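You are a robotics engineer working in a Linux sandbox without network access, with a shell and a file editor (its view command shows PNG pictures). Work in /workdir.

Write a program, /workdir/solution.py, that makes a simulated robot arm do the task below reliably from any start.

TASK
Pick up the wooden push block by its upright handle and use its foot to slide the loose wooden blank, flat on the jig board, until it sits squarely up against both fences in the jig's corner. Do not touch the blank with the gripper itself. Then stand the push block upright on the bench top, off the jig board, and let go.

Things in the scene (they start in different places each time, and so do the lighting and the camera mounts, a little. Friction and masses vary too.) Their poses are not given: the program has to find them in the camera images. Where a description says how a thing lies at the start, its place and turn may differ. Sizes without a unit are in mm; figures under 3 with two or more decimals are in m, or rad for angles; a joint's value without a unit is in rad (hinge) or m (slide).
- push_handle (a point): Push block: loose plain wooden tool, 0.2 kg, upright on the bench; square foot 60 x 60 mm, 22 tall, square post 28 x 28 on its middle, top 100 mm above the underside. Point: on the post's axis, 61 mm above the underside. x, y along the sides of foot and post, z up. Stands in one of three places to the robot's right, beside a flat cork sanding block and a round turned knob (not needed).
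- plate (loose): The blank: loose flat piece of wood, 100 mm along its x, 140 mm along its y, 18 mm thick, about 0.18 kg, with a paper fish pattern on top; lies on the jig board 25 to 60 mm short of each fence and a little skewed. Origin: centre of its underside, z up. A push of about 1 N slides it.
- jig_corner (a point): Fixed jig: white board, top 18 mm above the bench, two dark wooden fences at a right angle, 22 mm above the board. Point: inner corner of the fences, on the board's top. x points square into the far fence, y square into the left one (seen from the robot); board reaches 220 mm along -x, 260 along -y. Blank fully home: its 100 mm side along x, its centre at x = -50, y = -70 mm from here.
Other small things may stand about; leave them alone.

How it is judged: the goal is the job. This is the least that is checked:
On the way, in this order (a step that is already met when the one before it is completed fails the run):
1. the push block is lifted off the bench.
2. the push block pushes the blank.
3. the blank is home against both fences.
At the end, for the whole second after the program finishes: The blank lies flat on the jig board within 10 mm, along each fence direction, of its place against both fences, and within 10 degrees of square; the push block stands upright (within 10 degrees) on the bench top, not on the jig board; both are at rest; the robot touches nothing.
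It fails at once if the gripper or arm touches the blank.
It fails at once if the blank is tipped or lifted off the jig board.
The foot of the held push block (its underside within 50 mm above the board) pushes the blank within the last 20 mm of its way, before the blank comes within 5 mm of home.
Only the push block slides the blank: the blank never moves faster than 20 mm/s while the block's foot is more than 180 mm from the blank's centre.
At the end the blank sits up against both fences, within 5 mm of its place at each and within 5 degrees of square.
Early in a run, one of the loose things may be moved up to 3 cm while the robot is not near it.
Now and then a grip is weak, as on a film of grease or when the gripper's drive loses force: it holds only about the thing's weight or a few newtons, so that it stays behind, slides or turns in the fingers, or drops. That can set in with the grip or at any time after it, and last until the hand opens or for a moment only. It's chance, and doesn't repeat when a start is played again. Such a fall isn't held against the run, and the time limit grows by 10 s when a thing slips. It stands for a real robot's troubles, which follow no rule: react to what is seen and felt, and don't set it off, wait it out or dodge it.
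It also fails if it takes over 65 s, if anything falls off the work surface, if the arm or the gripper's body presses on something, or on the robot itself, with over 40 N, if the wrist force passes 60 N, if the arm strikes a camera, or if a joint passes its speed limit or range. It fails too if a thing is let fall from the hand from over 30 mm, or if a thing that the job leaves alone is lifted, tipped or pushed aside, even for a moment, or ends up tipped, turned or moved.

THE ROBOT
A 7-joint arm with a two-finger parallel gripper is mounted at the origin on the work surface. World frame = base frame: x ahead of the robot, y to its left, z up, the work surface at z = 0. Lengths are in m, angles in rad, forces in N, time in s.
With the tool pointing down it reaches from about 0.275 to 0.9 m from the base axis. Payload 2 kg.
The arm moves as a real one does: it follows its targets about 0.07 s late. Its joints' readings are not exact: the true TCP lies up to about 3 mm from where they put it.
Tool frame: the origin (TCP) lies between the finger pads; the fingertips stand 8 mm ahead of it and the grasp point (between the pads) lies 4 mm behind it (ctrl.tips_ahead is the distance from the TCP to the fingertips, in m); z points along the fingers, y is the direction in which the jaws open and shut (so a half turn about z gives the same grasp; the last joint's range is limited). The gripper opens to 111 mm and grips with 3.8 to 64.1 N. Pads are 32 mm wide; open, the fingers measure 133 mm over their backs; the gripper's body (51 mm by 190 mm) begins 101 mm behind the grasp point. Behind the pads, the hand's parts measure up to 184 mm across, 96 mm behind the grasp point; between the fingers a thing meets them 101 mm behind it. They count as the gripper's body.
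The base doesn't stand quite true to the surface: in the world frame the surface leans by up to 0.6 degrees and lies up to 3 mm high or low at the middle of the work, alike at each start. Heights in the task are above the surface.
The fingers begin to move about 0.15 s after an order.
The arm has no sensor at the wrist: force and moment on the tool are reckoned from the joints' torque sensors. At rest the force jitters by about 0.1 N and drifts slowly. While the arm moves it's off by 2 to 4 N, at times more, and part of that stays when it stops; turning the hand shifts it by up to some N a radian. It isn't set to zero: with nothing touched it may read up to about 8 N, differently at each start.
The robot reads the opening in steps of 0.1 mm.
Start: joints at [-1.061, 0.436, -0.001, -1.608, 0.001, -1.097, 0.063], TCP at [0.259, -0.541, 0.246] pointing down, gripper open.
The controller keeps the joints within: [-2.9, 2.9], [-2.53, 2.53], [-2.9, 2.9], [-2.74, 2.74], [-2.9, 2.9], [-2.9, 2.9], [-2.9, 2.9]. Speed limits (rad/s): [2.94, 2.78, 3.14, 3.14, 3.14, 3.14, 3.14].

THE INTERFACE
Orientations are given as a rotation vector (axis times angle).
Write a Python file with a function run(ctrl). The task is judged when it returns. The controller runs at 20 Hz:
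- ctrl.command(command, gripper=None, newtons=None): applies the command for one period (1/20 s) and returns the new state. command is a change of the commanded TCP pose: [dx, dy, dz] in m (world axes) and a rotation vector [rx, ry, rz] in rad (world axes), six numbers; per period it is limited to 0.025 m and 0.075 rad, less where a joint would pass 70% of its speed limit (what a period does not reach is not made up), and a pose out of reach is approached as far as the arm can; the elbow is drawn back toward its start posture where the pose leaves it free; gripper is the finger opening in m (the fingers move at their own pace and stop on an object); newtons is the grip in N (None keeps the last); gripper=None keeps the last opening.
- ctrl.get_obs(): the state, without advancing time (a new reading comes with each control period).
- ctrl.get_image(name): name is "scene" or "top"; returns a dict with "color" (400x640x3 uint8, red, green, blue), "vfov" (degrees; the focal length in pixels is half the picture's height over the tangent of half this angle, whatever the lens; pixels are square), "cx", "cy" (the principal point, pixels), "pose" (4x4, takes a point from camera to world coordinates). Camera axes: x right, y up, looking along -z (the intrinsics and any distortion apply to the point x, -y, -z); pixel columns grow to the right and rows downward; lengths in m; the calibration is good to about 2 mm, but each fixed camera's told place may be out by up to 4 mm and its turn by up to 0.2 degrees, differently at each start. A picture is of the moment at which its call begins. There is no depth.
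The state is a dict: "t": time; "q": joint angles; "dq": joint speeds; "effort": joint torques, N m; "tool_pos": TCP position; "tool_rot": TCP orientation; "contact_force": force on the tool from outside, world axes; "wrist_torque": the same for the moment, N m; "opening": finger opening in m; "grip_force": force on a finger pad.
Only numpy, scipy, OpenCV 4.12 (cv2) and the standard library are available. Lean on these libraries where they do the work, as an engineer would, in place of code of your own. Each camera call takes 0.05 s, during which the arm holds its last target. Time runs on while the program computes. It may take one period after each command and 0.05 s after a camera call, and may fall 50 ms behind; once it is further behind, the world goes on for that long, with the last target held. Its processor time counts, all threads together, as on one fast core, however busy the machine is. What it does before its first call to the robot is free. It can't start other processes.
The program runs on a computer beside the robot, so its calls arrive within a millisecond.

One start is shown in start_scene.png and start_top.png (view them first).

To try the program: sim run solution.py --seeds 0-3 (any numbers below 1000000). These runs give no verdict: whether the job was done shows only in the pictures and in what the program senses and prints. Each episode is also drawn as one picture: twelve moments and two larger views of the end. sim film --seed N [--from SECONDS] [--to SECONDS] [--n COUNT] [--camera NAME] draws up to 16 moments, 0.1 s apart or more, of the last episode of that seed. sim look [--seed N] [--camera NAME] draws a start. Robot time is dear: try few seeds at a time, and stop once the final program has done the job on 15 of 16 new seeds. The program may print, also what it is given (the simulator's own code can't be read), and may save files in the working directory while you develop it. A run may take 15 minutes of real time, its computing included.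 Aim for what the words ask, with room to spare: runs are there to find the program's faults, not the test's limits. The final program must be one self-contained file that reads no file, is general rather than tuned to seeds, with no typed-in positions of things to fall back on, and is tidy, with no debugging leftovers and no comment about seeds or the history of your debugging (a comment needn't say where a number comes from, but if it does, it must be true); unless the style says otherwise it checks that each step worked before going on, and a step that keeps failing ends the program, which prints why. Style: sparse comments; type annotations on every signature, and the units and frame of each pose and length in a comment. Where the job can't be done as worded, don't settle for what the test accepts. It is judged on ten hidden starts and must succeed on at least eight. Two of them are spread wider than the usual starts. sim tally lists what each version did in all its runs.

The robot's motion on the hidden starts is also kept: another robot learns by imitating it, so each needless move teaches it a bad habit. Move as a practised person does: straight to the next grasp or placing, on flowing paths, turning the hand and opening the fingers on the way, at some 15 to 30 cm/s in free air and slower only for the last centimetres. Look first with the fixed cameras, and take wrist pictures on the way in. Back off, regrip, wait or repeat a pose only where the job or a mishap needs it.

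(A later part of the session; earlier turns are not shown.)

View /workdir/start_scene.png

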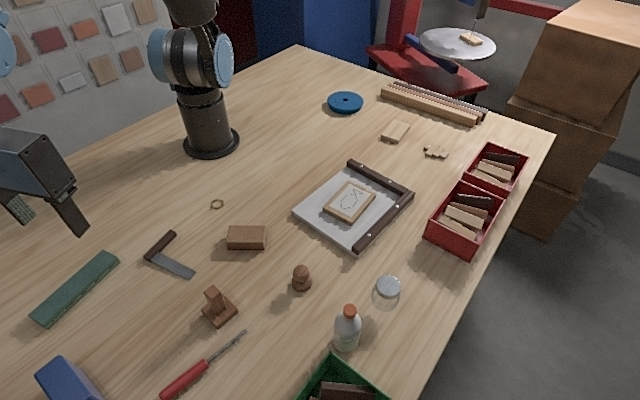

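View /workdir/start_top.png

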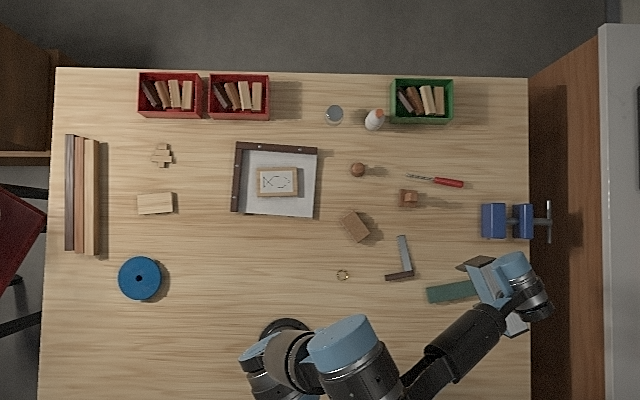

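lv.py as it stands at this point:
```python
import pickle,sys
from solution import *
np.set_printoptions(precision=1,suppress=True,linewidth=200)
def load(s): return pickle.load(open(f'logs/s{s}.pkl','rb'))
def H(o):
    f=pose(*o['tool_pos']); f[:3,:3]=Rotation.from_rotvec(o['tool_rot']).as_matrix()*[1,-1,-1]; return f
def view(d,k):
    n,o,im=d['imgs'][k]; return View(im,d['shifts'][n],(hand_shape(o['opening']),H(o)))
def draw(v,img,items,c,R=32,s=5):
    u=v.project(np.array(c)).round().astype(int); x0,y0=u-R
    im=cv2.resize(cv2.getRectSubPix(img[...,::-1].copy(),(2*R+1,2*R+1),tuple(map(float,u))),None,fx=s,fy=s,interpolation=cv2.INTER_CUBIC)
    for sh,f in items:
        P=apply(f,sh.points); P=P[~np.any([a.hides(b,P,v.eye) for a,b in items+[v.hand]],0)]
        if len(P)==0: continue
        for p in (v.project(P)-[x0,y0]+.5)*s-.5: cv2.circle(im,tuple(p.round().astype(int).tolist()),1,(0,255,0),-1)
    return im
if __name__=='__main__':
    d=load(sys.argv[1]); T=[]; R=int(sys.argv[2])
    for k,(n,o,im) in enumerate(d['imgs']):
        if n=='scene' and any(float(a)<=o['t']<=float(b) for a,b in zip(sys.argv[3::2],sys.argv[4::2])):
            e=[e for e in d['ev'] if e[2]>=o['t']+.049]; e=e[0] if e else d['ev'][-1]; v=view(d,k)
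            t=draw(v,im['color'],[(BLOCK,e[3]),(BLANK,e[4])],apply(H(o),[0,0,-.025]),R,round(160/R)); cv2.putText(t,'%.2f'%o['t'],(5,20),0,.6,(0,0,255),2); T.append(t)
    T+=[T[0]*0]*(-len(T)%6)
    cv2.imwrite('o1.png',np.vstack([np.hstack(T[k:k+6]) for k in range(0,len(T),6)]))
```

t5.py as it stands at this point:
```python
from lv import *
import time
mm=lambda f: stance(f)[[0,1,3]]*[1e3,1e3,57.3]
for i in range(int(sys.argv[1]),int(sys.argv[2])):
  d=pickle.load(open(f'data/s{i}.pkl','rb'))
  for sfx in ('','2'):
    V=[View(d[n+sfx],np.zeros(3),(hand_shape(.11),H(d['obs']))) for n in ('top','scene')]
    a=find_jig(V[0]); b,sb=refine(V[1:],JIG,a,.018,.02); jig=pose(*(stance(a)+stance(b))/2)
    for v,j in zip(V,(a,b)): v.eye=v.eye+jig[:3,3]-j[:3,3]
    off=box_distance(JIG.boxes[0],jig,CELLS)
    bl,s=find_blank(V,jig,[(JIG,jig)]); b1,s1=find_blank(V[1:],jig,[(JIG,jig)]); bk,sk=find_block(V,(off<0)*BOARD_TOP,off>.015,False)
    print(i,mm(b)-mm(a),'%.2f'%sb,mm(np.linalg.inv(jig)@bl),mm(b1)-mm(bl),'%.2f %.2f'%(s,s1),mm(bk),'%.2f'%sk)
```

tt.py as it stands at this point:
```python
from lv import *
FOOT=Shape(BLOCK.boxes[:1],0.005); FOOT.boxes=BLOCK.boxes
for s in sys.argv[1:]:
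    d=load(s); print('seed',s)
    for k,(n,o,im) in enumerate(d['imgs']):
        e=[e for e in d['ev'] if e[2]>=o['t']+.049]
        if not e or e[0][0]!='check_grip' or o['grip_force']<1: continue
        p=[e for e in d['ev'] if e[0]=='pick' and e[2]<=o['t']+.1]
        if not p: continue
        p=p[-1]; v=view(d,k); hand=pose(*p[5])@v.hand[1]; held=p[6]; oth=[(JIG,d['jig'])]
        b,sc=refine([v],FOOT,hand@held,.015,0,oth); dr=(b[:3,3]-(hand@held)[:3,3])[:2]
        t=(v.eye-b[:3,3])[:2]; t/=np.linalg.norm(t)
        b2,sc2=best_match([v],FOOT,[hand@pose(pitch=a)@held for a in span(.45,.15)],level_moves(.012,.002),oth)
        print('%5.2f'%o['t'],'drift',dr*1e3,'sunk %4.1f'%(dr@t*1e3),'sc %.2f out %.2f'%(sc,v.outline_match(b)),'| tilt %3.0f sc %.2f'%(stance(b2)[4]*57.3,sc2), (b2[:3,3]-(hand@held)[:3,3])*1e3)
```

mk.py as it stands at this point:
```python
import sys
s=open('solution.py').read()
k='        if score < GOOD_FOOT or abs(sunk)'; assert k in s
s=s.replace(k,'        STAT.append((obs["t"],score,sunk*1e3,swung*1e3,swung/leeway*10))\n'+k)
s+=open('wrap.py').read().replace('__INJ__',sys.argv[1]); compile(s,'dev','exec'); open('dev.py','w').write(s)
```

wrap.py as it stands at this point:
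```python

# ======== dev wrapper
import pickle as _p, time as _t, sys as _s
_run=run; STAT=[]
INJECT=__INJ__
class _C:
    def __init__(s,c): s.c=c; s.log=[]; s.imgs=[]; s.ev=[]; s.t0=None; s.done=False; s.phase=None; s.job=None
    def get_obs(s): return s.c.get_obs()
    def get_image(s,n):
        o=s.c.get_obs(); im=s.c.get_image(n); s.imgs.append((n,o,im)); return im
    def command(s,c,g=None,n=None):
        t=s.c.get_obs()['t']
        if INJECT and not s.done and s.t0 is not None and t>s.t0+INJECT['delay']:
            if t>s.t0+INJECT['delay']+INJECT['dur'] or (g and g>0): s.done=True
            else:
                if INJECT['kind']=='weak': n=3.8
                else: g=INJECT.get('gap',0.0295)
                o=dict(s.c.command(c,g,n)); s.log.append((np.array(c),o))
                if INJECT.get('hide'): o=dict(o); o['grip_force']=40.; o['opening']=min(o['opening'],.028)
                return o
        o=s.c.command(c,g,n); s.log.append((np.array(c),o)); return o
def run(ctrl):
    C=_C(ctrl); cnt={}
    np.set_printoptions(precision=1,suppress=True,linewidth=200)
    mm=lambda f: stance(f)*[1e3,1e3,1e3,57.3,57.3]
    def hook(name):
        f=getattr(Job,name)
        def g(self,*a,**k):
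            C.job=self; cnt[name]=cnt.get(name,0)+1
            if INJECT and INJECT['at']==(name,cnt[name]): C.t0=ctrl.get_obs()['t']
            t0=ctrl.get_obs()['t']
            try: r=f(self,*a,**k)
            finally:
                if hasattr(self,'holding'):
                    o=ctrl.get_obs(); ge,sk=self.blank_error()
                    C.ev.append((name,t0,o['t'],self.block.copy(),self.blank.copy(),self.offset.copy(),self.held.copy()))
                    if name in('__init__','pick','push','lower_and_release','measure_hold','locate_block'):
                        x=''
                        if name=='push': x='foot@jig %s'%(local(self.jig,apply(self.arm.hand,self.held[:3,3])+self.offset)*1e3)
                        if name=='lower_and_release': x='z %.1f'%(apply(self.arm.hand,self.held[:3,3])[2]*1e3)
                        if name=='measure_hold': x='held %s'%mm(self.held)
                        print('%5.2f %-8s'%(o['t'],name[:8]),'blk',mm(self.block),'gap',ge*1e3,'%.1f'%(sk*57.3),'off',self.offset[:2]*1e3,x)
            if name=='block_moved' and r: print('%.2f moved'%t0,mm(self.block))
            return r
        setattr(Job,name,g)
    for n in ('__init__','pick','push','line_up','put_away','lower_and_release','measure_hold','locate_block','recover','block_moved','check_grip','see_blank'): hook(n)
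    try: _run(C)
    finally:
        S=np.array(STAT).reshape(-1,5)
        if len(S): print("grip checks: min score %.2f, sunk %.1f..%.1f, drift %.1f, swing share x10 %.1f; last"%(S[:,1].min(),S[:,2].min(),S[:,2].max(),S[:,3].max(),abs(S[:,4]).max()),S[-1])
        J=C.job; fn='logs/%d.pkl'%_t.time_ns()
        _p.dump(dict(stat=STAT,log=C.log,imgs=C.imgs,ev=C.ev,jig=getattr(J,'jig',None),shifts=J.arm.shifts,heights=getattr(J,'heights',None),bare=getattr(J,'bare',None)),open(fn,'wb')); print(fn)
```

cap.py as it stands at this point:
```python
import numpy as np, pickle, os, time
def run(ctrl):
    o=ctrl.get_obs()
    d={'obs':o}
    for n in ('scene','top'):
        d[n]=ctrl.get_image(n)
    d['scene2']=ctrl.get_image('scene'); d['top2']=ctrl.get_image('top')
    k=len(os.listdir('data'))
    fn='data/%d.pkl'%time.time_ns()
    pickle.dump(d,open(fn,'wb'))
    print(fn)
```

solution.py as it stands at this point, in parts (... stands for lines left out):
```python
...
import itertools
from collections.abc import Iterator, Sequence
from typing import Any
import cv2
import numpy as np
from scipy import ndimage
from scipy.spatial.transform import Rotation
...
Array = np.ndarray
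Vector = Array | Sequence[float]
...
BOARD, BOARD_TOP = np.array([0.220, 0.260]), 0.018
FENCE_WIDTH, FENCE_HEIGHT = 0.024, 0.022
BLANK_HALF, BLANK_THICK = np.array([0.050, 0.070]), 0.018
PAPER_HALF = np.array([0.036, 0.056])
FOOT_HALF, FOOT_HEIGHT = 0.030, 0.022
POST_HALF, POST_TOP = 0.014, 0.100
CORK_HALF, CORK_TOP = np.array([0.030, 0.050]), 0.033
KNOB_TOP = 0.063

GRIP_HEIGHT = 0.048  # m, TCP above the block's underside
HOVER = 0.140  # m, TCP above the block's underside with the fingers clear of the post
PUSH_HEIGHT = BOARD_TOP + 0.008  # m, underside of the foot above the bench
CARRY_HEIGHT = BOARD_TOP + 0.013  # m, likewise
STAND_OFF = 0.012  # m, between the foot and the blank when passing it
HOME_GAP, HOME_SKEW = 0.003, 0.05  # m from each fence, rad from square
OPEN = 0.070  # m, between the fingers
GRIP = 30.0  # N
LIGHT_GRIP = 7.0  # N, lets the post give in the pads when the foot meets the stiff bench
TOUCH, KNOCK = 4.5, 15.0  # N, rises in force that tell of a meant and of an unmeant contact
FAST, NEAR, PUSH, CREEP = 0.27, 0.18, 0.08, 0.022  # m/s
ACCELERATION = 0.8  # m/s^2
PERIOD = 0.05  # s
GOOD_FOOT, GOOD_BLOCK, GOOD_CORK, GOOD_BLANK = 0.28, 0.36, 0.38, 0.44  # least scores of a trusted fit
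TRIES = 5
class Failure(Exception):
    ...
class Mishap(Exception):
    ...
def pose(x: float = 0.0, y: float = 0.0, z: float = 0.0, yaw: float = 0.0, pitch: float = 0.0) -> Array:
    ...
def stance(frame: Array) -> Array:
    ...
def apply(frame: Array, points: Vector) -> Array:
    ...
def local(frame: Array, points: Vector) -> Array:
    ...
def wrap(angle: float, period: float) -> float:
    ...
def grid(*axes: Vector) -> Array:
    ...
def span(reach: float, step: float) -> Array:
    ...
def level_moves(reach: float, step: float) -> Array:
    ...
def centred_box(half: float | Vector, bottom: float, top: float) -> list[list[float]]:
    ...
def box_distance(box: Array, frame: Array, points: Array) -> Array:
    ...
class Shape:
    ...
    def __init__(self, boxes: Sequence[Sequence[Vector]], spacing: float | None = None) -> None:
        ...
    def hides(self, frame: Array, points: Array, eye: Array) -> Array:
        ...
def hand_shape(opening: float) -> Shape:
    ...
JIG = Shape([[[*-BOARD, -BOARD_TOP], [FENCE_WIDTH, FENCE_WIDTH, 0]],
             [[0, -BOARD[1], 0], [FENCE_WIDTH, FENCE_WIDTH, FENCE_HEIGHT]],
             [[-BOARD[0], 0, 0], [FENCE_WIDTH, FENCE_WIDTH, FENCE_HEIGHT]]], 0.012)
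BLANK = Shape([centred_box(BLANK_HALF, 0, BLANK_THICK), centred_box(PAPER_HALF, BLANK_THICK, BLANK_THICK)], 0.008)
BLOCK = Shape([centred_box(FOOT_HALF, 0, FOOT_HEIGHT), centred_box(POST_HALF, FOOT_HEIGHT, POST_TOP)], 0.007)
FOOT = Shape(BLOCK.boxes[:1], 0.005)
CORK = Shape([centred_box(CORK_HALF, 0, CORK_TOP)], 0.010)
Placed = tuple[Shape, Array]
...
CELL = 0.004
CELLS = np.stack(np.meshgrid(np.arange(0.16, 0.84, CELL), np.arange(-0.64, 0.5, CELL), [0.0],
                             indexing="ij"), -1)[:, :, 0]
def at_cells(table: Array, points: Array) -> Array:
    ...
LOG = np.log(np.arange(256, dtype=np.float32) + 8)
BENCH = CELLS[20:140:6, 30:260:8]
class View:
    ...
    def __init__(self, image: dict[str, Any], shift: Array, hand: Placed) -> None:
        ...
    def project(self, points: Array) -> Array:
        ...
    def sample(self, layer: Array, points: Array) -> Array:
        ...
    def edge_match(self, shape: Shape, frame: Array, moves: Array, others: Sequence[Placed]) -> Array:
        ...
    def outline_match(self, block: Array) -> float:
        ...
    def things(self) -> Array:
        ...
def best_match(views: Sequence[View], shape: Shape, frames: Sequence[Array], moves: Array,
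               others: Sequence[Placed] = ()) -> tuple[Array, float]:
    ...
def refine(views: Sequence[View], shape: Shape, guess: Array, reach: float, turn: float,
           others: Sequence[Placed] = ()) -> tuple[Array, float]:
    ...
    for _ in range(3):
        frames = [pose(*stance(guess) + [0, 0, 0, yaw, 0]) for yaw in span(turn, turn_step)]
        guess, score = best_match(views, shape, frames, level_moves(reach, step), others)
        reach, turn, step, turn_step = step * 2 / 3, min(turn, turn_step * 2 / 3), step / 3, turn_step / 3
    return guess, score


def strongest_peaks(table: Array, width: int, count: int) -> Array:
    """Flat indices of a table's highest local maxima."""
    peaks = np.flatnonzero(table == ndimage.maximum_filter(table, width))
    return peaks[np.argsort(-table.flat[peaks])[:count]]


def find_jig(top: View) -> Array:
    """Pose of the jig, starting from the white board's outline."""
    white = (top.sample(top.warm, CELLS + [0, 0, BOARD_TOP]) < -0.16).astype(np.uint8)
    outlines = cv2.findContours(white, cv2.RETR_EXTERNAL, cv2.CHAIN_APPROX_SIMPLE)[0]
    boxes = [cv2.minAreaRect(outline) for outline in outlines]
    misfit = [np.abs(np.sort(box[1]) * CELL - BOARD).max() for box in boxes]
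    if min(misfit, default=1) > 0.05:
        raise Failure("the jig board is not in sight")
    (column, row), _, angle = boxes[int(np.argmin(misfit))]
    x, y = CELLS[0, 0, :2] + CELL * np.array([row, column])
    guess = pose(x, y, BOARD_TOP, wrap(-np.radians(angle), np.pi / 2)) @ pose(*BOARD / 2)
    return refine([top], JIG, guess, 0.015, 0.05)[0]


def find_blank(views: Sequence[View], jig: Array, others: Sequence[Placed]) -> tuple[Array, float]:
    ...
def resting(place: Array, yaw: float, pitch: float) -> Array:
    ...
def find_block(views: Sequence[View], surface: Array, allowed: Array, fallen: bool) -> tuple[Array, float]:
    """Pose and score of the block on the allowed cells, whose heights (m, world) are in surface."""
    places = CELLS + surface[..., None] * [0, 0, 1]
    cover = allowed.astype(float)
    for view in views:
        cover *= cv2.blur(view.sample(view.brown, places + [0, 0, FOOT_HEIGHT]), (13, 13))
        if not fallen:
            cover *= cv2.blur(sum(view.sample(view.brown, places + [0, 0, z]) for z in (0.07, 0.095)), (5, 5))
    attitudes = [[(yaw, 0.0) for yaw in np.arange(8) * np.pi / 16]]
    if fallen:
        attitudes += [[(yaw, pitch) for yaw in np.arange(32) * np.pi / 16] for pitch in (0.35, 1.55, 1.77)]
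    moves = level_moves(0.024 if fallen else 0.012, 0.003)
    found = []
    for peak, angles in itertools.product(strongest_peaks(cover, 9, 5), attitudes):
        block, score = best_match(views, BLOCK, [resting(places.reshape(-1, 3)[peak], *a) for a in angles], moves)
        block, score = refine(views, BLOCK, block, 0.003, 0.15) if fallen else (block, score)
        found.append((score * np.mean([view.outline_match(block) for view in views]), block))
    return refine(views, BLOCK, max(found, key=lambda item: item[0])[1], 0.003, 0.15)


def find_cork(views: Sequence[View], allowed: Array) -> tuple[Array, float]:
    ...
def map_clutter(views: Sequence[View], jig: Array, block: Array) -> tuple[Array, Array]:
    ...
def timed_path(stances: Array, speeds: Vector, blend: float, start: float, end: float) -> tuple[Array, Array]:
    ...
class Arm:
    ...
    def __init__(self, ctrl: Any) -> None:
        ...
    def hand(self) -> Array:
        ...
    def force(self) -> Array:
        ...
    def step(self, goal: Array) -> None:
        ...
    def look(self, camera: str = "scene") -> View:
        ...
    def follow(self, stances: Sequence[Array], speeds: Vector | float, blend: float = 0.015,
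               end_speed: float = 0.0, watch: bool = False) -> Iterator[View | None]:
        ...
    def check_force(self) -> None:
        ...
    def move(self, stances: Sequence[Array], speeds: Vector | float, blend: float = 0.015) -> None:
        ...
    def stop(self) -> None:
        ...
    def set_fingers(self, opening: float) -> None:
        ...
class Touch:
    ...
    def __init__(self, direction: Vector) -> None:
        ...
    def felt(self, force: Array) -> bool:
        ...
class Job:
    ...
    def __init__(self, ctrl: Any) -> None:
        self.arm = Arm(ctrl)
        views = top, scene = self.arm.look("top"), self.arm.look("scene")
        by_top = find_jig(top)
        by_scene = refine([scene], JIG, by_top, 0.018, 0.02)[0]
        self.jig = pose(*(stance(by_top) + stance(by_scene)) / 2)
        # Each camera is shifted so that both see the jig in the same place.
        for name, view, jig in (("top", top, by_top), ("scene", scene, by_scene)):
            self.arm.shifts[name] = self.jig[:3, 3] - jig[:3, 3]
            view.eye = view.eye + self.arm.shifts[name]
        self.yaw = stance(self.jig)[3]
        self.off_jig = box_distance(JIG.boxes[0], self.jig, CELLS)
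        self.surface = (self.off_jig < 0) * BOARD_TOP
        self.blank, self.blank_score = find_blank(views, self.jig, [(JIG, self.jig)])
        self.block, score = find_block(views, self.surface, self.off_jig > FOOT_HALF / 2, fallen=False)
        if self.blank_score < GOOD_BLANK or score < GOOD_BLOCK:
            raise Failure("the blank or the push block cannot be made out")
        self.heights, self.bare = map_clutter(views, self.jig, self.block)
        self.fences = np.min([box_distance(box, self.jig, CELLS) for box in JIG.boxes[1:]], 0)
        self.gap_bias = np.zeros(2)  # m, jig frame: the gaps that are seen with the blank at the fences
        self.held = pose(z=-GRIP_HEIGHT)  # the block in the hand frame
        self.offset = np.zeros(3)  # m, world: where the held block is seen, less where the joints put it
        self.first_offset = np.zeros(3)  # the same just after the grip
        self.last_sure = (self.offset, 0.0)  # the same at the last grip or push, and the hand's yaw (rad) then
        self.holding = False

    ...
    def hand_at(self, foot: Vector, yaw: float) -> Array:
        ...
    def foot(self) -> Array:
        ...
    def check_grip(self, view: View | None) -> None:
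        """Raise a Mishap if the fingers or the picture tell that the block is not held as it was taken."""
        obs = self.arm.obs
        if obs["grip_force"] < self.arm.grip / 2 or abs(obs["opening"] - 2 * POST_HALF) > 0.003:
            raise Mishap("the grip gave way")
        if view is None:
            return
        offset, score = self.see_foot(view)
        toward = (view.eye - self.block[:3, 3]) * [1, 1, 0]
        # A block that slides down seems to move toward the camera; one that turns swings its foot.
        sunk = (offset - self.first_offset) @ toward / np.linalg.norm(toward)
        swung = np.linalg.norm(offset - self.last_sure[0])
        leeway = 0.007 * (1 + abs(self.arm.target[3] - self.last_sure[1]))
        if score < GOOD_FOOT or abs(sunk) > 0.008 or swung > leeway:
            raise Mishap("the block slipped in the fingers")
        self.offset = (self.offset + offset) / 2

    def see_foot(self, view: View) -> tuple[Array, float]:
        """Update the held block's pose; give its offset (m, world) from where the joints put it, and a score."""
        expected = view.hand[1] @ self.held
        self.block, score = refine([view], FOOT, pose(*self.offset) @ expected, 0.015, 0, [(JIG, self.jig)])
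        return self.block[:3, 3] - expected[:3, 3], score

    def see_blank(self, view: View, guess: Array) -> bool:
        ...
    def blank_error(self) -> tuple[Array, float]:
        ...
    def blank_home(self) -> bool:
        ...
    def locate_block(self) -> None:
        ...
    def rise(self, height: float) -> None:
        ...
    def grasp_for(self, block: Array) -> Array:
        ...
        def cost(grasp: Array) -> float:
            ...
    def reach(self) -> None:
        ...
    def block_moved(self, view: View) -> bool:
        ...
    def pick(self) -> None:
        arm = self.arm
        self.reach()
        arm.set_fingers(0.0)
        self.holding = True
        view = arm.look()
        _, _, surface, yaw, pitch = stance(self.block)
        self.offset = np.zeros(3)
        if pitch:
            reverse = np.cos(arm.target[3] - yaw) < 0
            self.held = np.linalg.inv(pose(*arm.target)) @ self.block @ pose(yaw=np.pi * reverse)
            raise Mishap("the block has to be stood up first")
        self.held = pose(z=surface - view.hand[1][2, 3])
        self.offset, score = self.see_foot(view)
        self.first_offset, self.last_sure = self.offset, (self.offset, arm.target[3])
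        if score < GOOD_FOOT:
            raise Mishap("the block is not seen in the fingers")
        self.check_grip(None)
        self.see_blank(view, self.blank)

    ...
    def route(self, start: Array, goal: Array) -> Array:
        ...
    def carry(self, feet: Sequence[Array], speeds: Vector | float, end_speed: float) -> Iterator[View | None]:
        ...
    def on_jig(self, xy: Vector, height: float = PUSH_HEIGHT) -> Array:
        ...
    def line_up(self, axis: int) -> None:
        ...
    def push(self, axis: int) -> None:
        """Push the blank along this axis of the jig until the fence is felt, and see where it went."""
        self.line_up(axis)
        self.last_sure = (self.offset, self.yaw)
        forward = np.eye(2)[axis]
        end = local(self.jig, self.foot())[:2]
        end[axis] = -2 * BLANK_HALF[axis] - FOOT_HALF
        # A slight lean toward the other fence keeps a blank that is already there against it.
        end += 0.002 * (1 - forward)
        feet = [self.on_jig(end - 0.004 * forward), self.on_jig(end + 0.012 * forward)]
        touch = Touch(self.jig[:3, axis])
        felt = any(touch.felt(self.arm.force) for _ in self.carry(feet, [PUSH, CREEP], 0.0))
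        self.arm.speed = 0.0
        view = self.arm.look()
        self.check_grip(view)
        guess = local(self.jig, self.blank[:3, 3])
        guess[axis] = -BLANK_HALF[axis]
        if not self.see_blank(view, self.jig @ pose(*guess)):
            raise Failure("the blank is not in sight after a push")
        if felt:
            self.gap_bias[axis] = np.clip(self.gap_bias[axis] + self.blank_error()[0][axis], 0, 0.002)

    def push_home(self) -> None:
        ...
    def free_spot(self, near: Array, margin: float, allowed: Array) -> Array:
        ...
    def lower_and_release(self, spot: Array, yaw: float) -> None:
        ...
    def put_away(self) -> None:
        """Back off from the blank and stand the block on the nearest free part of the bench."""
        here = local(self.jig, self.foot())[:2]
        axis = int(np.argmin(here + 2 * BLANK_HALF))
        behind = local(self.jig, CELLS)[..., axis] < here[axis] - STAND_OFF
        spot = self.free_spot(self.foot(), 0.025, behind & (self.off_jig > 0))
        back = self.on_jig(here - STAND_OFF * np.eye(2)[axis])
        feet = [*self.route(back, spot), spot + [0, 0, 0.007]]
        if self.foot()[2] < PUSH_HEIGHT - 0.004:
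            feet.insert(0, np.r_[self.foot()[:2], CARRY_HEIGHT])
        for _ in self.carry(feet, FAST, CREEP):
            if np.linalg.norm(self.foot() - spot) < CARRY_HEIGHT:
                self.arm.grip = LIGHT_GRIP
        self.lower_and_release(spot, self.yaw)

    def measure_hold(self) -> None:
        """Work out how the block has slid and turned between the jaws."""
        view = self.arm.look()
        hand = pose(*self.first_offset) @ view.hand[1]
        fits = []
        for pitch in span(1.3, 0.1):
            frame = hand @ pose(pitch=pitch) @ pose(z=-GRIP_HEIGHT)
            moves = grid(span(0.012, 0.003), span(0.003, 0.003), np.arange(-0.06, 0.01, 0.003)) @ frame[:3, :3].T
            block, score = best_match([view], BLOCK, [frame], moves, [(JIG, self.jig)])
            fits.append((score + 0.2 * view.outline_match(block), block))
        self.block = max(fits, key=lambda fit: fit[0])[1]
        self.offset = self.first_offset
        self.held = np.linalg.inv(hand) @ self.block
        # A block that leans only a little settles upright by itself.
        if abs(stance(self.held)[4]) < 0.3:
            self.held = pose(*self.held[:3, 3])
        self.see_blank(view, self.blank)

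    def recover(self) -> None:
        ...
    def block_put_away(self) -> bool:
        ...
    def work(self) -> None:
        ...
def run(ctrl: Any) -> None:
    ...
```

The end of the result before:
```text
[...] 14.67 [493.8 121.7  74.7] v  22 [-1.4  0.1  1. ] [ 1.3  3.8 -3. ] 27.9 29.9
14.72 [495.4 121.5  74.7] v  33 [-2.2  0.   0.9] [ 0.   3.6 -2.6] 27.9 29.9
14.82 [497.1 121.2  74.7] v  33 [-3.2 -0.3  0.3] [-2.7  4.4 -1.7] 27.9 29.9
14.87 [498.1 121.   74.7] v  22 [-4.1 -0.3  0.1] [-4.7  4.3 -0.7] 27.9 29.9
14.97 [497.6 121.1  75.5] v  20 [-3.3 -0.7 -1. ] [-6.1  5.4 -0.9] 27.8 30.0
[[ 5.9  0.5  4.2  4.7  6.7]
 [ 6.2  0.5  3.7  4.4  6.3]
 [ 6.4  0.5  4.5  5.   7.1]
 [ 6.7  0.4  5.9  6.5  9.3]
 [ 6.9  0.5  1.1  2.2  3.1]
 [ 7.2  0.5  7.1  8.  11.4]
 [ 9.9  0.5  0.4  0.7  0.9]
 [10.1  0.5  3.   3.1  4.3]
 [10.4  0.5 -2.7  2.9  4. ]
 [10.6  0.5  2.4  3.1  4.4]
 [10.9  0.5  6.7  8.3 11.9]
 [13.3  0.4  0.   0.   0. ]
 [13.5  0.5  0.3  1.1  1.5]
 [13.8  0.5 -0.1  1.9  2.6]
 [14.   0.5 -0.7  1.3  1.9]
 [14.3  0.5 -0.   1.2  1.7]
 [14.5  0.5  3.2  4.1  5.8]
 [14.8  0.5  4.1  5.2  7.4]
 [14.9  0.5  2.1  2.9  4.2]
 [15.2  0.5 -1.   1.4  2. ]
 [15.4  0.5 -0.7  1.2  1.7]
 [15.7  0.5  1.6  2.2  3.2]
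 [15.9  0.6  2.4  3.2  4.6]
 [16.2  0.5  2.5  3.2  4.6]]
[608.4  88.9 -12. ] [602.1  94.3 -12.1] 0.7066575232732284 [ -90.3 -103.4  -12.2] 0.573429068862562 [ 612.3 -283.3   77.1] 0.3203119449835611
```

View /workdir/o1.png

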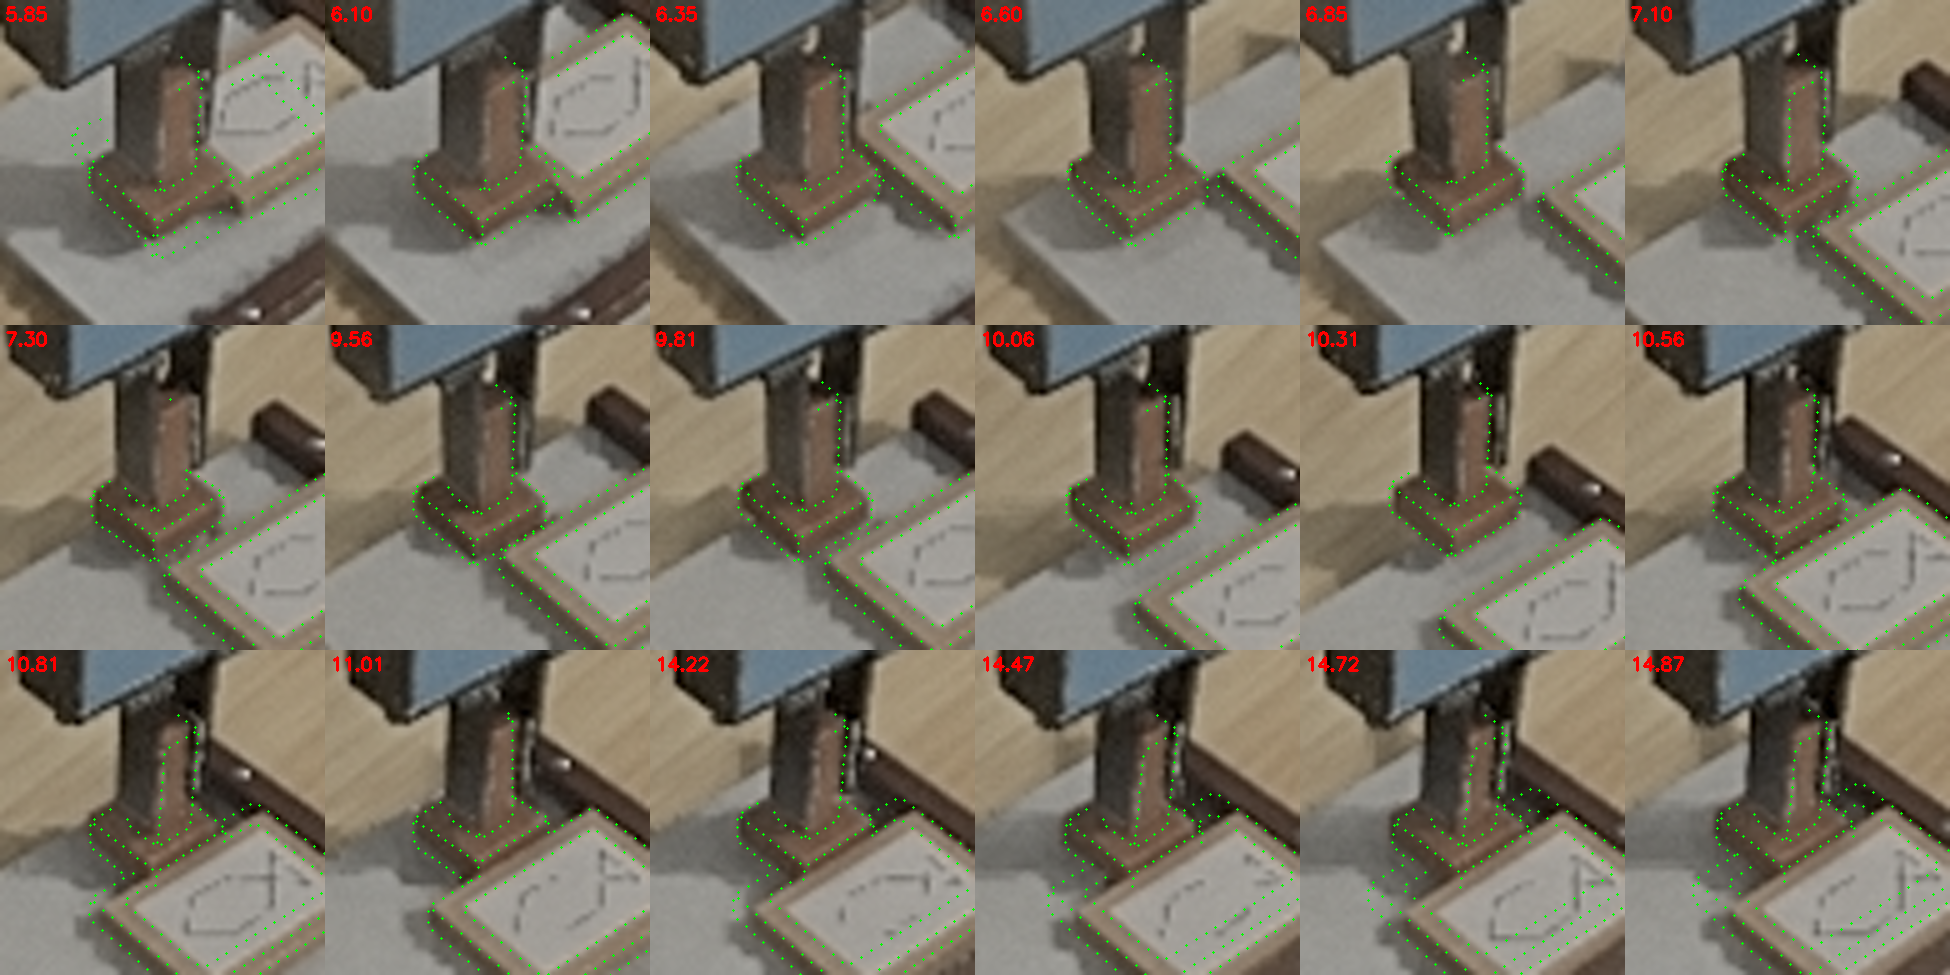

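```bash
cd /workdir; cat > tt.py <<'E'
from lv import *
import solution
def mk(K,signed):
  def edge_match(self,shape,frame,moves,others):
        points, tangents = apply(frame, shape.points), shape.tangents @ frame[:3, :3].T
        for other, other_frame in [(shape, frame), self.hand, *others]:
            seen = ~other.hides(other_frame, points, self.eye)
            points, tangents = points[seen], tangents[seen]
        if not len(points): return np.zeros((len(moves), 0))
        along = self.project(points + 1e-3 * tangents) - self.project(points)
        length = np.linalg.norm(along, axis=1)
        tx, ty = (along / length[:, None]).T.astype(np.float32)
        lx, ly, wx, wy = np.moveaxis(self.sample(self.slopes, points + moves[:, None]), -1, 0)
        ln=lx * ty - ly * tx
        if signed:
            n=np.cross(tangents,points-self.eye); n/=np.linalg.norm(n,axis=1)[:,None]
            side=shape.hides(frame,points-2e-3*n+0.1*(points-self.eye),self.eye)*1.-shape.hides(frame,points+2e-3*n+0.1*(points-self.eye),self.eye)
            dn=self.project(points+1e-3*n)-self.project(points); side*=np.sign(dn[:,0]*ty-dn[:,1]*tx)
            ln=np.where(side*ln<0,0,ln)
        across = np.hypot(ln, wx * ty - wy * tx)
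        strength = np.maximum(across - np.abs(lx * tx + ly * ty), 0)
        return strength / (strength + K) * (length / length.mean())
  return edge_match
data={}
for s in (4,5,6,7,8,9,10,11,12):
    d=load(s); L=[]
    for k,(n,o,im) in enumerate(d['imgs']):
        e=[e for e in d['ev'] if e[2]>=o['t']+.049]
        if not e or e[0][0]!='check_grip' or o['grip_force']<1: continue
        p=[e for e in d['ev'] if e[0]=='pick' and e[2]<=o['t']+.1]
        v=view(d,k)
        if not p or abs(stance(v.hand[1])[3]-stance(d['jig'])[3])>.03: continue
        f=local(d['jig'],apply(pose(*p[-1][5])@v.hand[1],p[-1][6][:3,3]))
        B=e[0][4]; b=local(d['jig'],B[:3,3])
        for ax in (0,1):
            if abs(f[1-ax]-b[1-ax])<.03 and f[ax]+.03+BLANK_HALF[ax]>b[ax] and f[ax]<0: b[ax]=min(f[ax]+.03+BLANK_HALF[ax],-BLANK_HALF[ax]); B=d['jig']@pose(*b)
        L.append((o['t'],v,p[-1],B))
    data[s]=(d['jig'],L)
for K,signed,occ,sh in ((.05,0,0,FOOT),(.05,0,1,FOOT),(.05,1,1,FOOT),(.15,0,1,FOOT),(.15,1,1,FOOT),(.15,1,1,BLOCK)):
    View.edge_match=mk(K,signed); out=[]
    for s,(jig,L) in data.items():
        R=[]
        for t,v,p,B in L:
            ex=pose(*p[5])@v.hand[1]@p[6]
            b,sc=refine([v],sh,ex,.015,0,[(JIG,jig)]+[(BLANK,B)]*occ); R.append([t,p[2],*((b-ex)[:2,3]*1e3),sc])
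        R=np.array(R); sl=(R[:,0]>10.5)&(R[:,0]<12)&(s==7)
        for g in np.unique(R[:,1]): m=R[:,1]==g; R[m,2:4]-=np.median(R[m&~sl,2:4],0)
        e=np.linalg.norm(R[:,2:4],axis=1); out.append('%.1f/%.1f/%.2f'%(e[~sl].mean(),e[~sl].max(),R[~sl,4].min()))
        if s==7: real=e[sl]
    print(K,signed,occ,sh is FOOT,*out,real)
E
python3 tt.py
python3 - <<'E'
from lv import *
import solution
d=load(2); mm=lambda f: stance(f)[[0,1,3]]*[1e3,1e3,57.3]
V=[View(im,d['shifts'][n],(hand_shape(.11),H(o))) for n,o,im in d['imgs']]; jig=d['jig']
off=box_distance(JIG.boxes[0],jig,CELLS)
f=solution.best_match
def bm(*a):
    r=f(*a); print(mm(a[2][0]),mm(r[0]),'%.2f'%r[1],[round(v.outline_match(r[0]),2) for v in V]); return r
solution.best_match=bm
find_block(V,(off<0)*BOARD_TOP,off>.015,False)
E
```

```text
0.05 0 0 True 0.9/1.8/0.40 2.4/4.5/0.44 1.0/1.9/0.46 1.3/2.7/0.44 1.4/3.4/0.47 1.3/2.8/0.50 1.4/2.9/0.39 1.8/4.1/0.52 1.6/5.8/0.44 [ 1.1  0.5  0.7  4.7 10. ]
0.05 0 1 True 1.1/1.8/0.40 2.7/4.5/0.44 1.0/1.9/0.46 1.3/2.7/0.44 1.8/4.7/0.47 1.6/5.5/0.49 1.4/2.5/0.39 1.5/3.4/0.52 1.4/4.8/0.44 [1.1 0.5 0.3 4.7 9.7]
0.05 1 1 True 1.1/1.9/0.35 2.9/11.2/0.39 0.9/2.2/0.43 1.5/3.7/0.43 1.9/5.4/0.43 2.2/16.0/0.42 1.4/2.7/0.36 2.2/11.1/0.49 1.6/5.7/0.39 [1.2 0.7 0.  4.4 9.7]
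0.15 0 1 True 0.9/1.7/0.22 2.1/3.7/0.28 1.0/2.6/0.29 1.0/2.4/0.25 1.8/6.1/0.29 1.4/5.3/0.31 1.2/2.2/0.22 1.5/4.3/0.35 1.3/6.0/0.26 [0.5 0.5 0.3 4.7 9.7]
0.15 1 1 True 0.9/1.7/0.19 2.2/3.8/0.24 0.8/2.4/0.26 1.1/2.7/0.25 1.9/6.6/0.25 2.0/16.0/0.29 1.1/2.2/0.20 2.0/9.2/0.33 1.6/9.3/0.23 [1.2 0.7 0.3 4.7 9.7]
0.15 1 1 False 1.4/6.0/0.18 2.1/9.7/0.22 1.2/3.3/0.21 1.2/2.1/0.25 3.1/18.2/0.20 2.0/13.3/0.28 1.3/8.0/0.15 1.5/3.7/0.31 2.7/23.7/0.20 [2.5 1.  0.5 5.4 9.6]
[ 600. -284.   -0.] [ 612.  -284.    78.8] 0.31 [0.43, 0.47]
[ 596. -284.   -0.] [ 608.  -284.    78.8] 0.28 [0.41, 0.41]
[ 604. -284.   -0.] [ 613.  -284.    78.8] 0.31 [0.44, 0.46]
[ 592. -284.   -0.] [ 604.  -281.    78.8] 0.27 [0.31, 0.32]
[ 608. -288.   -0.] [ 611.  -285.    78.8] 0.30 [0.44, 0.47]
[ 612.  -284.    71.1] [ 612.  -284.    78.8] 0.31 [0.43, 0.47]
[ 612.  -284.    73.7] [ 612.  -284.    76.2] 0.32 [0.45, 0.46]
[ 612.  -284.    74.5] [ 612.3 -283.3   77.1] 0.32 [0.44, 0.44]
```

```bash
cd /workdir; python3 - <<'E'
s=open('solution.py').read()
def rep(a,b):
    global s
    assert s.count(a)==1,(s.count(a),a); s=s.replace(a,b)
a=s.index("def strongest_peaks"); b=s.index("def find_jig")
s=s[:a]+'''def strongest_peaks(table: Array, width: int, count: int) -> list[int]:
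    """Flat indices of a table's highest local maxima, no two of them within width entries."""
    peaks = np.where(table == ndimage.maximum_filter(table, width), table, -np.inf)
    found = []
    while len(found) < count and np.isfinite(peaks.max()):
        found.append(int(peaks.argmax()))
        peaks[tuple(slice(max(i - width, 0), i + width) for i in np.unravel_index(found[-1], peaks.shape))] = -np.inf
    return found


'''+s[b:]
rep("strongest_peaks(cover, 9, 5)","strongest_peaks(cv2.GaussianBlur(cover, (0, 0), 1.5), 9, 4 if fallen else 7)")
a=s.index("        toward = (view.eye"); b=s.index("    def see_foot")
s=s[:a]+'''        strayed = max(self.stray(offset, *reference) for reference in (self.at_grip, self.at_push))
        if score < GOOD_FOOT or strayed > SLIP:
            raise Mishap("the block slipped in the fingers")
        self.offset = self.offset + 0.35 * (offset - self.offset)

    def stray(self, offset: Array, old_offset: Array, old_yaw: float) -> float:
        """Change (m) between two offsets (m, world) that the hand's turn since old_yaw (rad) cannot explain."""
        # The post may sit a few millimetres off the middle of the pads, and then swings round with the hand.
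        swing = (pose(yaw=self.arm.target[3]) - pose(yaw=old_yaw))[:3, 0]
        change = offset - old_offset
        off_centre = np.clip(change @ swing / (swing @ swing + 1e-9), -0.007, 0.007)
        return float(np.linalg.norm(change - off_centre * swing))

'''+s[b:]
rep("""        self.first_offset = np.zeros(3)  # the same just after the grip
        self.last_sure = (self.offset, 0.0)  # the same at the last grip or push, and the hand's yaw (rad) then
""","""        self.at_grip = self.at_push = (self.offset, 0.0)  # the offset and the hand's yaw (rad) at those times
""")
rep("self.first_offset, self.last_sure = self.offset, (self.offset, arm.target[3])","self.at_grip = self.at_push = (self.offset, arm.target[3])")
rep("self.last_sure = (self.offset, self.yaw)","self.at_push = (self.offset, self.yaw)")
rep("""        hand = pose(*self.first_offset) @ view.hand[1]
""","""        self.offset = self.at_push[0]
        hand = pose(*self.offset) @ view.hand[1]
""")
rep("        self.offset = self.first_offset\n","")
rep("OPEN = 0.070","SLIP = 0.0095  # m, least shift of the foot in the picture that is taken for a slip\nOPEN = 0.070")
rep("""        behind = local(self.jig, CELLS)[..., axis] < here[axis] - STAND_OFF
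""","""        cells = local(self.jig, CELLS)[..., :2]
        behind = (cells[..., axis] < here[axis] - STAND_OFF) & (cells.max(-1) < -FOOT_HALF)
""")
open('solution.py','w').write(s)
m=open('mk.py').read().replace("or abs(sunk)","or strayed").replace("sunk*1e3,swung*1e3,swung/leeway*10","self.stray(offset,*self.at_grip)*1e3,self.stray(offset,*self.at_push)*1e3,0")
open('mk.py','w').write(m)
w=open('wrap.py').read().replace("sunk %.1f..%.1f, drift %.1f, swing share x10 %.1f; last","stray grip %.1f push %.1f; last").replace("S[:,2].min(),S[:,2].max(),S[:,3].max(),abs(S[:,4]).max()","S[:,2].max(),S[:,3].max()")
open('wrap.py','w').write(w)
E
python3 t5.py 0 16 | awk '{print $1,$(NF-3),$(NF-2),$(NF-1),$NF}' | paste - - 
cat > cap.py <<'E'
import pickle, time
def run(ctrl):
    d={'obs':ctrl.get_obs()}
    for n in ('top','scene'): d[n]=ctrl.get_image(n)
    for n in ('top','scene'): d[n+'2']=ctrl.get_image(n)
    fn='data/%d.pkl'%time.time_ns(); pickle.dump(d,open(fn,'wb')); print(fn)
E
sim run cap.py --seeds 16-47 | awk '/^seed/{s=$2; sub(":","",s)} /data\//{system("mv "$1" data/s"s".pkl")}'; python3 t5.py 16 48
```

```text
0 534. -136.7 61.3] 0.53	0 534. -136.3 62.2] 0.53
1 569. -346. -1.7] 0.49	1 565. -346. -1.7] 0.49
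2 500.7 -369.7 63.3] 0.55	2 501. -369.7 63.3] 0.55
3 477. -312. 1.7] 0.53	3 477.3 -310.7 3.4] 0.52
4 509.3 -435.7 -4.2] 0.54	4 509.7 -435.7 -4.2] 0.54
5 458. -302. 68.4] 0.52	5 458. -302. 69.2] 0.53
6 440.3 -289. 29.5] 0.53	6 440. -288.7 28.7] 0.53
7 412.7 -373.3 65.8] 0.53	7 413.7 -373.7 65.8] 0.52
8 487. -165. 73.7] 0.46	8 487. -165. 72.] 0.47
9 -332.7 52. ] 0.55	9 -332.7 52. ] 0.55
10 495.3 -307.7 65.8] 0.43	10 495.3 -307.7 65.8] 0.44
11 496.7 -219.3 -1.7] 0.57	11 496.7 -219.3 -1.7] 0.58
12 420.7 -340.7 -1.7] 0.51	12 420. -341.7 0.8] 0.52
13 631.3 -296.3 17.2] 0.48	13 629.7 -295.3 17.2] 0.48
14 399.7 -188. 52.9] 0.55	14 -188. 52. ] 0.57
15 445.3 -450. 10.4] 0.49	15 445.7 -450. 11.3] 0.48
16 [3.7 4.  0.3] 0.67 [ -88.4 -128.5    9.9] [ 0.6 -0.4 -0.1] 0.63 0.58 [ 669.7 -137.7   30.4] 0.55
16 [3.3 4.  0.2] 0.67 [ -88.1 -128.5    9.9] [ 0.6 -0.  -0.1] 0.63 0.58 [ 671.  -137.7   28.7] 0.55
17 [ 7.  -3.7  0.2] 0.71 [-103.3 -115.2    3.1] [ 1.3 -2.   1. ] 0.56 0.55 [ 392.  -232.7    6.2] 0.58
17 [ 7.3 -3.3  0.1] 0.71 [-103.3 -115.6    3.1] [ 1.3 -2.   0.7] 0.56 0.55 [ 392.3 -233.3    7. ] 0.58
18 [ 6.3  1.  -0.1] 0.62 [ -74.9 -109.     2.6] [-1.1 -2.2  0.4] 0.60 0.62 [ 518.7 -267.3   13.8] 0.47
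18 [6. 1. 0.] 0.62 [ -75.3 -108.7    2.6] [-1.1 -2.2  0.4] 0.60 0.62 [ 519.  -267.7   13.8] 0.47
19 [-4.7 -1.  -0.2] 0.69 [-100.  -105.     1.5] [ 0.8 -1.6 -0.7] 0.65 0.70 [ 479.3 -250.3    3.4] 0.57
19 [-4.7 -0.7 -0.1] 0.69 [-100.  -105.     1.1] [ 1.1 -1.6 -0.7] 0.65 0.69 [ 479.3 -250.     3.4] 0.56
20 [ 2.3 -2.7  0.3] 0.68 [ -94.6 -125.3   13.8] [ 1.  -0.3  0. ] 0.63 0.63 [ 449.  -312.3   67.5] 0.51
20 [ 2.7 -1.7  0.2] 0.68 [ -94.3 -126.    13.8] [ 1.  -0.7  0. ] 0.63 0.63 [ 448.7 -313.    68.4] 0.52
21 [-5.   0.7 -0.1] 0.73 [-89.3 -94.9 -11.9] [ 0.5 -2.9  0.9] 0.58 0.65 [ 379.  -326.     2.5] 0.51
21 [-5.   0.3 -0.1] 0.73 [-89.  -95.1 -11.5] [ 0.2 -2.3  0.6] 0.58 0.65 [ 378.7 -326.7    2.5] 0.51
22 [-2.3  3.   0.2] 0.61 [-96.8 -92.5   9.5] [ 1.  -1.3  0.4] 0.56 0.54 [ 412. -351.   38.] 0.57
22 [-2.3  3.3  0.2] 0.61 [-96.5 -93.2   9.2] [ 0.7 -0.9  0.7] 0.56 0.54 [ 411.7 -350.7   38. ] 0.58
23 [-2.3  2.7  0.2] 0.61 [-88.3 -98.6  -8.4] [ 2.  -1.9  0.4] 0.62 0.63 [ 506.3 -335.7   68.4] 0.46
23 [-1.7  2.7  0. ] 0.61 [-88.3 -98.9  -8.4] [ 1.7 -2.   0.4] 0.62 0.63 [ 507.  -334.3   65. ] 0.46
24 [  3.7 -11.7   0.2] 0.66 [ -90.7 -109.   -13. ] [ 1.4 -0.3  1.1] 0.58 0.59 [ 497.3 -315.3   73.4] 0.50
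24 [  4.  -12.3  -0.2] 0.67 [ -90.3 -109.   -13. ] [1.7 0.  1.1] 0.58 0.59 [ 497.  -314.7   72.6] 0.50
25 [ 4.7 -4.3 -0.1] 0.68 [-108.6 -121.2    8.1] [ 0.  -0.7  0. ] 0.56 0.54 [ 368.  -251.    25.9] 0.51
25 [ 4.7 -4.3  0. ] 0.68 [-108.6 -121.2    8.1] [ 0.  -0.3  0. ] 0.56 0.54 [ 367.7 -250.7   25.9] 0.50
26 [6.  3.7 0. ] 0.67 [ -81.5 -110.5   -8.7] [ 0.  -1.  -0.1] 0.60 0.63 [ 556.7 -441.7   76.2] 0.49
26 [6.  2.  0.3] 0.67 [ -81.5 -108.5   -8.8] [-0.1 -0.3 -0.1] 0.61 0.64 [ 555.  -440.    73.7] 0.48
27 [ 1.3 -0.3 -0.8] 0.66 [ -78.  -100.9   -8.8] [0.3 0.6 0.1] 0.68 0.67 [ 507.  -427.7   60.7] 0.49
27 [ 0.3  0.3 -0.4] 0.66 [ -78.  -100.9   -8.7] [-0.   0.2  0. ] 0.68 0.67 [ 507.  -427.7   60.7] 0.49
28 [ 5.3 -3.7 -0.3] 0.61 [-108.7 -117.5   13. ] [ 0.4 -0.4  0.4] 0.60 0.57 [ 601.  -328.    29.5] 0.48
28 [ 5.7 -4.7 -0.5] 0.61 [-108.4 -117.4   13. ] [-0.3  0.7  0.4] 0.60 0.57 [ 601.3 -328.3   29.5] 0.48
29 [ 5.7 -4.   0. ] 0.67 [-104.5 -128.9   -2.6] [ 0.4 -0.9 -0.5] 0.60 0.61 [ 413.  -370.    -0.8] 0.57
29 [ 6.  -3.7 -0.2] 0.67 [-104.4 -129.3   -2.6] [ 0.  -0.6 -0.5] 0.60 0.61 [ 413.3 -370.3   -0. ] 0.57
30 [ 5.3 -2.3  0.4] 0.69 [-81.6 -97.9 -11. ] [ 0.  -0.7  0.7] 0.65 0.64 [ 426.3 -254.3   12.1] 0.55
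30 [ 6.  -2.7  0.3] 0.69 [-81.6 -98.3 -11.2] [ 0.  -0.7  0.8] 0.65 0.64 [ 426.3 -254.3   12.1] 0.55
31 [-7.7  1.   0.2] 0.63 [ -87.  -126.7   -8.8] [ 0.7 -1.3 -0.7] 0.60 0.62 [ 492.  -234.3   45. ] 0.53
31 [-8.   1.7  0.3] 0.63 [ -87.  -126.7   -8.8] [ 0.7 -1.7 -0.7] 0.59 0.61 [ 491.7 -234.3   45.9] 0.52
32 [-2.7 -6.   0.6] 0.66 [-87.  -94.8   5.7] [ 2.5 -2.4  0.4] 0.64 0.67 [ 427.  -298.7    2.5] 0.53
32 [-3.7 -9.7  0.7] 0.66 [-86.1 -93.8   4.6] [2.5 0.6 1.1] 0.64 0.67 [ 426.  -296.     2.5] 0.51
33 [ 0.3 -0.3 -0.4] 0.61 [ -90.6 -118.1    1.1] [ 1.3 -0.7  0. ] 0.65 0.66 [ 516.  -189.    64.1] 0.53
33 [ 1.   0.  -0.3] 0.61 [ -90.3 -117.7    1.5] [ 1.  -1.3  0. ] 0.65 0.66 [ 516.3 -189.    65. ] 0.53
34 [-0.7  1.7  0.1] 0.61 [ -93.3 -100.8   11.9] [ 0.3 -0.3  0. ] 0.56 0.59 [ 360.3 -245.    19.1] 0.53
34 [-0.3  1.   0.1] 0.61 [ -93.3 -100.8   11.9] [ 0.3 -0.3 -0.4] 0.56 0.59 [ 360.3 -245.    19.1] 0.53
35 [ 2.  -7.   0.3] 0.70 [-104.8 -129.6   11.4] [ 0.3 -0.3  0. ] 0.62 0.60 [ 631.7 -176.7   70.9] 0.46
35 [ 1.7 -9.3  0.9] 0.70 [-105.3 -128.2   11.9] [ 0.8  0.5 -0.1] 0.62 0.60 [ 632.  -176.    70.9] 0.47
36 [4.7 5.  0. ] 0.73 [ -85.6 -110.7   10.7] [-1.  -1.   0.7] 0.61 0.62 [ 537.  -303.7   83. ] 0.53
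36 [4.3 6.  0.3] 0.73 [ -85.5 -111.    10.7] [-1.  -1.3  0.4] 0.60 0.62 [ 536.7 -302.    84.7] 0.53
37 [ 4.  -0.3 -0.3] 0.59 [ -98.8 -112.8  -12.3] [ 1.   0.  -0.4] 0.58 0.54 [ 399.  -245.7   19.1] 0.56
37 [ 3.7 -0.3 -0.3] 0.59 [ -98.8 -112.8  -12.3] [ 1.  -0.2 -0.3] 0.58 0.54 [ 399.  -245.7   19.1] 0.56
38 [ -1.3 -11.3  -0.2] 0.65 [ -75.7 -125.3   -0. ] [-1.7  2.  -0.4] 0.59 0.56 [ 447.7 -157.3   70.9] 0.48
38 [ -0.7 -11.3  -0.4] 0.65 [ -76.  -125.6   -0. ] [-1.3  2.3 -0.4] 0.59 0.56 [ 450.3 -157.    70.1] 0.49
39 [5.  1.3 0.4] 0.63 [ -90.1 -100.7   -7.7] [ 1.3 -0.5 -0. ] 0.61 0.61 [ 569.  -197.3   12.1] 0.46
39 [5.  1.7 0.4] 0.62 [ -89.7 -101.    -7.7] [ 1.3 -0.8  0.4] 0.61 0.61 [ 569.  -198.    10.4] 0.47
40 [ 8.3 13.   0. ] 0.72 [-87.2 -97.8  -4.2] [ 0.2 -2.5  0. ] 0.58 0.65 [ 522.3 -330.7   45.9] 0.47
40 [ 7.7 14.   0.3] 0.72 [-87.1 -99.8  -4.2] [ 0.9 -0.9  0.4] 0.57 0.65 [ 522.3 -330.3   45.9] 0.45
41 [ 6.3 -3.7  0. ] 0.68 [ -78.6 -115.5    2.8] [-1.3  0.3  0.3] 0.51 0.47 [ 453.  -281.7   30.4] 0.57
41 [ 6.7 -3.3 -0.2] 0.68 [ -78.7 -116.2    3.1] [-1.7  0.7  0. ] 0.51 0.47 [ 453.  -281.7   30.4] 0.57
42 [ 2.  -3.3  0.4] 0.68 [-105.1  -95.2    8.1] [-0.2  2.8 -0.1] 0.63 0.60 [ 497.3 -251.    25. ] 0.54
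42 [ 2.3 -3.   0.4] 0.68 [-104.9  -94.3    8.4] [-0.3  2.  -0.4] 0.63 0.60 [ 497.  -251.3   25. ] 0.54
43 [ 3.   6.  -0.2] 0.64 [ -91.7 -121.    -6.8] [ 1.  -1.   0.7] 0.54 0.55 [ 439.  -300.7   25. ] 0.49
43 [ 3.   6.  -0.3] 0.64 [ -91.4 -121.1   -6.8] [ 1.  -1.3  0.6] 0.54 0.55 [ 439.  -300.7   24.2] 0.48
44 [ 2.  -0.7  0.3] 0.74 [-103.7  -98.9   -4.6] [-1.   0.1  0. ] 0.63 0.62 [ 597. -336.   83.] 0.58
44 [ 2.3 -0.7  0.3] 0.74 [-103.7  -98.9   -4.6] [-1.  -0.3  0.3] 0.62 0.62 [ 597.3 -336.    82.2] 0.58
45 [-8.7  7.   0.4] 0.66 [ -93.  -100.5    2.7] [ 0.7 -0.7  0. ] 0.61 0.63 [ 513.7 -441.7   14.6] 0.53
45 [-8.7  7.3  0.3] 0.66 [ -93.  -100.9    2.4] [ 0.9 -1.2  0.7] 0.61 0.63 [ 513.7 -441.3   15.5] 0.53
46 [ 0.7  1.7 -0.1] 0.59 [ -77.1 -126.2    7.7] [-0.7 -1.   0.4] 0.56 0.52 [ 415.3 -374.3   84.7] 0.51
46 [ 1.7  0.7 -0.5] 0.59 [ -76.8 -125.2    7.3] [-1.3 -1.3  1.1] 0.56 0.52 [ 415.7 -374.    84.7] 0.51
47 [-6.  -4.  -0.2] 0.60 [ -77.  -117.    10.3] [ 1.  -2.3  0.5] 0.57 0.55 [ 667.3 -202.7   29.5] 0.59
47 [-6.  -4.7 -0.3] 0.60 [ -76.6 -116.9   10.3] [ 0.7 -2.   0.4] 0.58 0.55 [ 667.3 -202.3   29.5] 0.58
```

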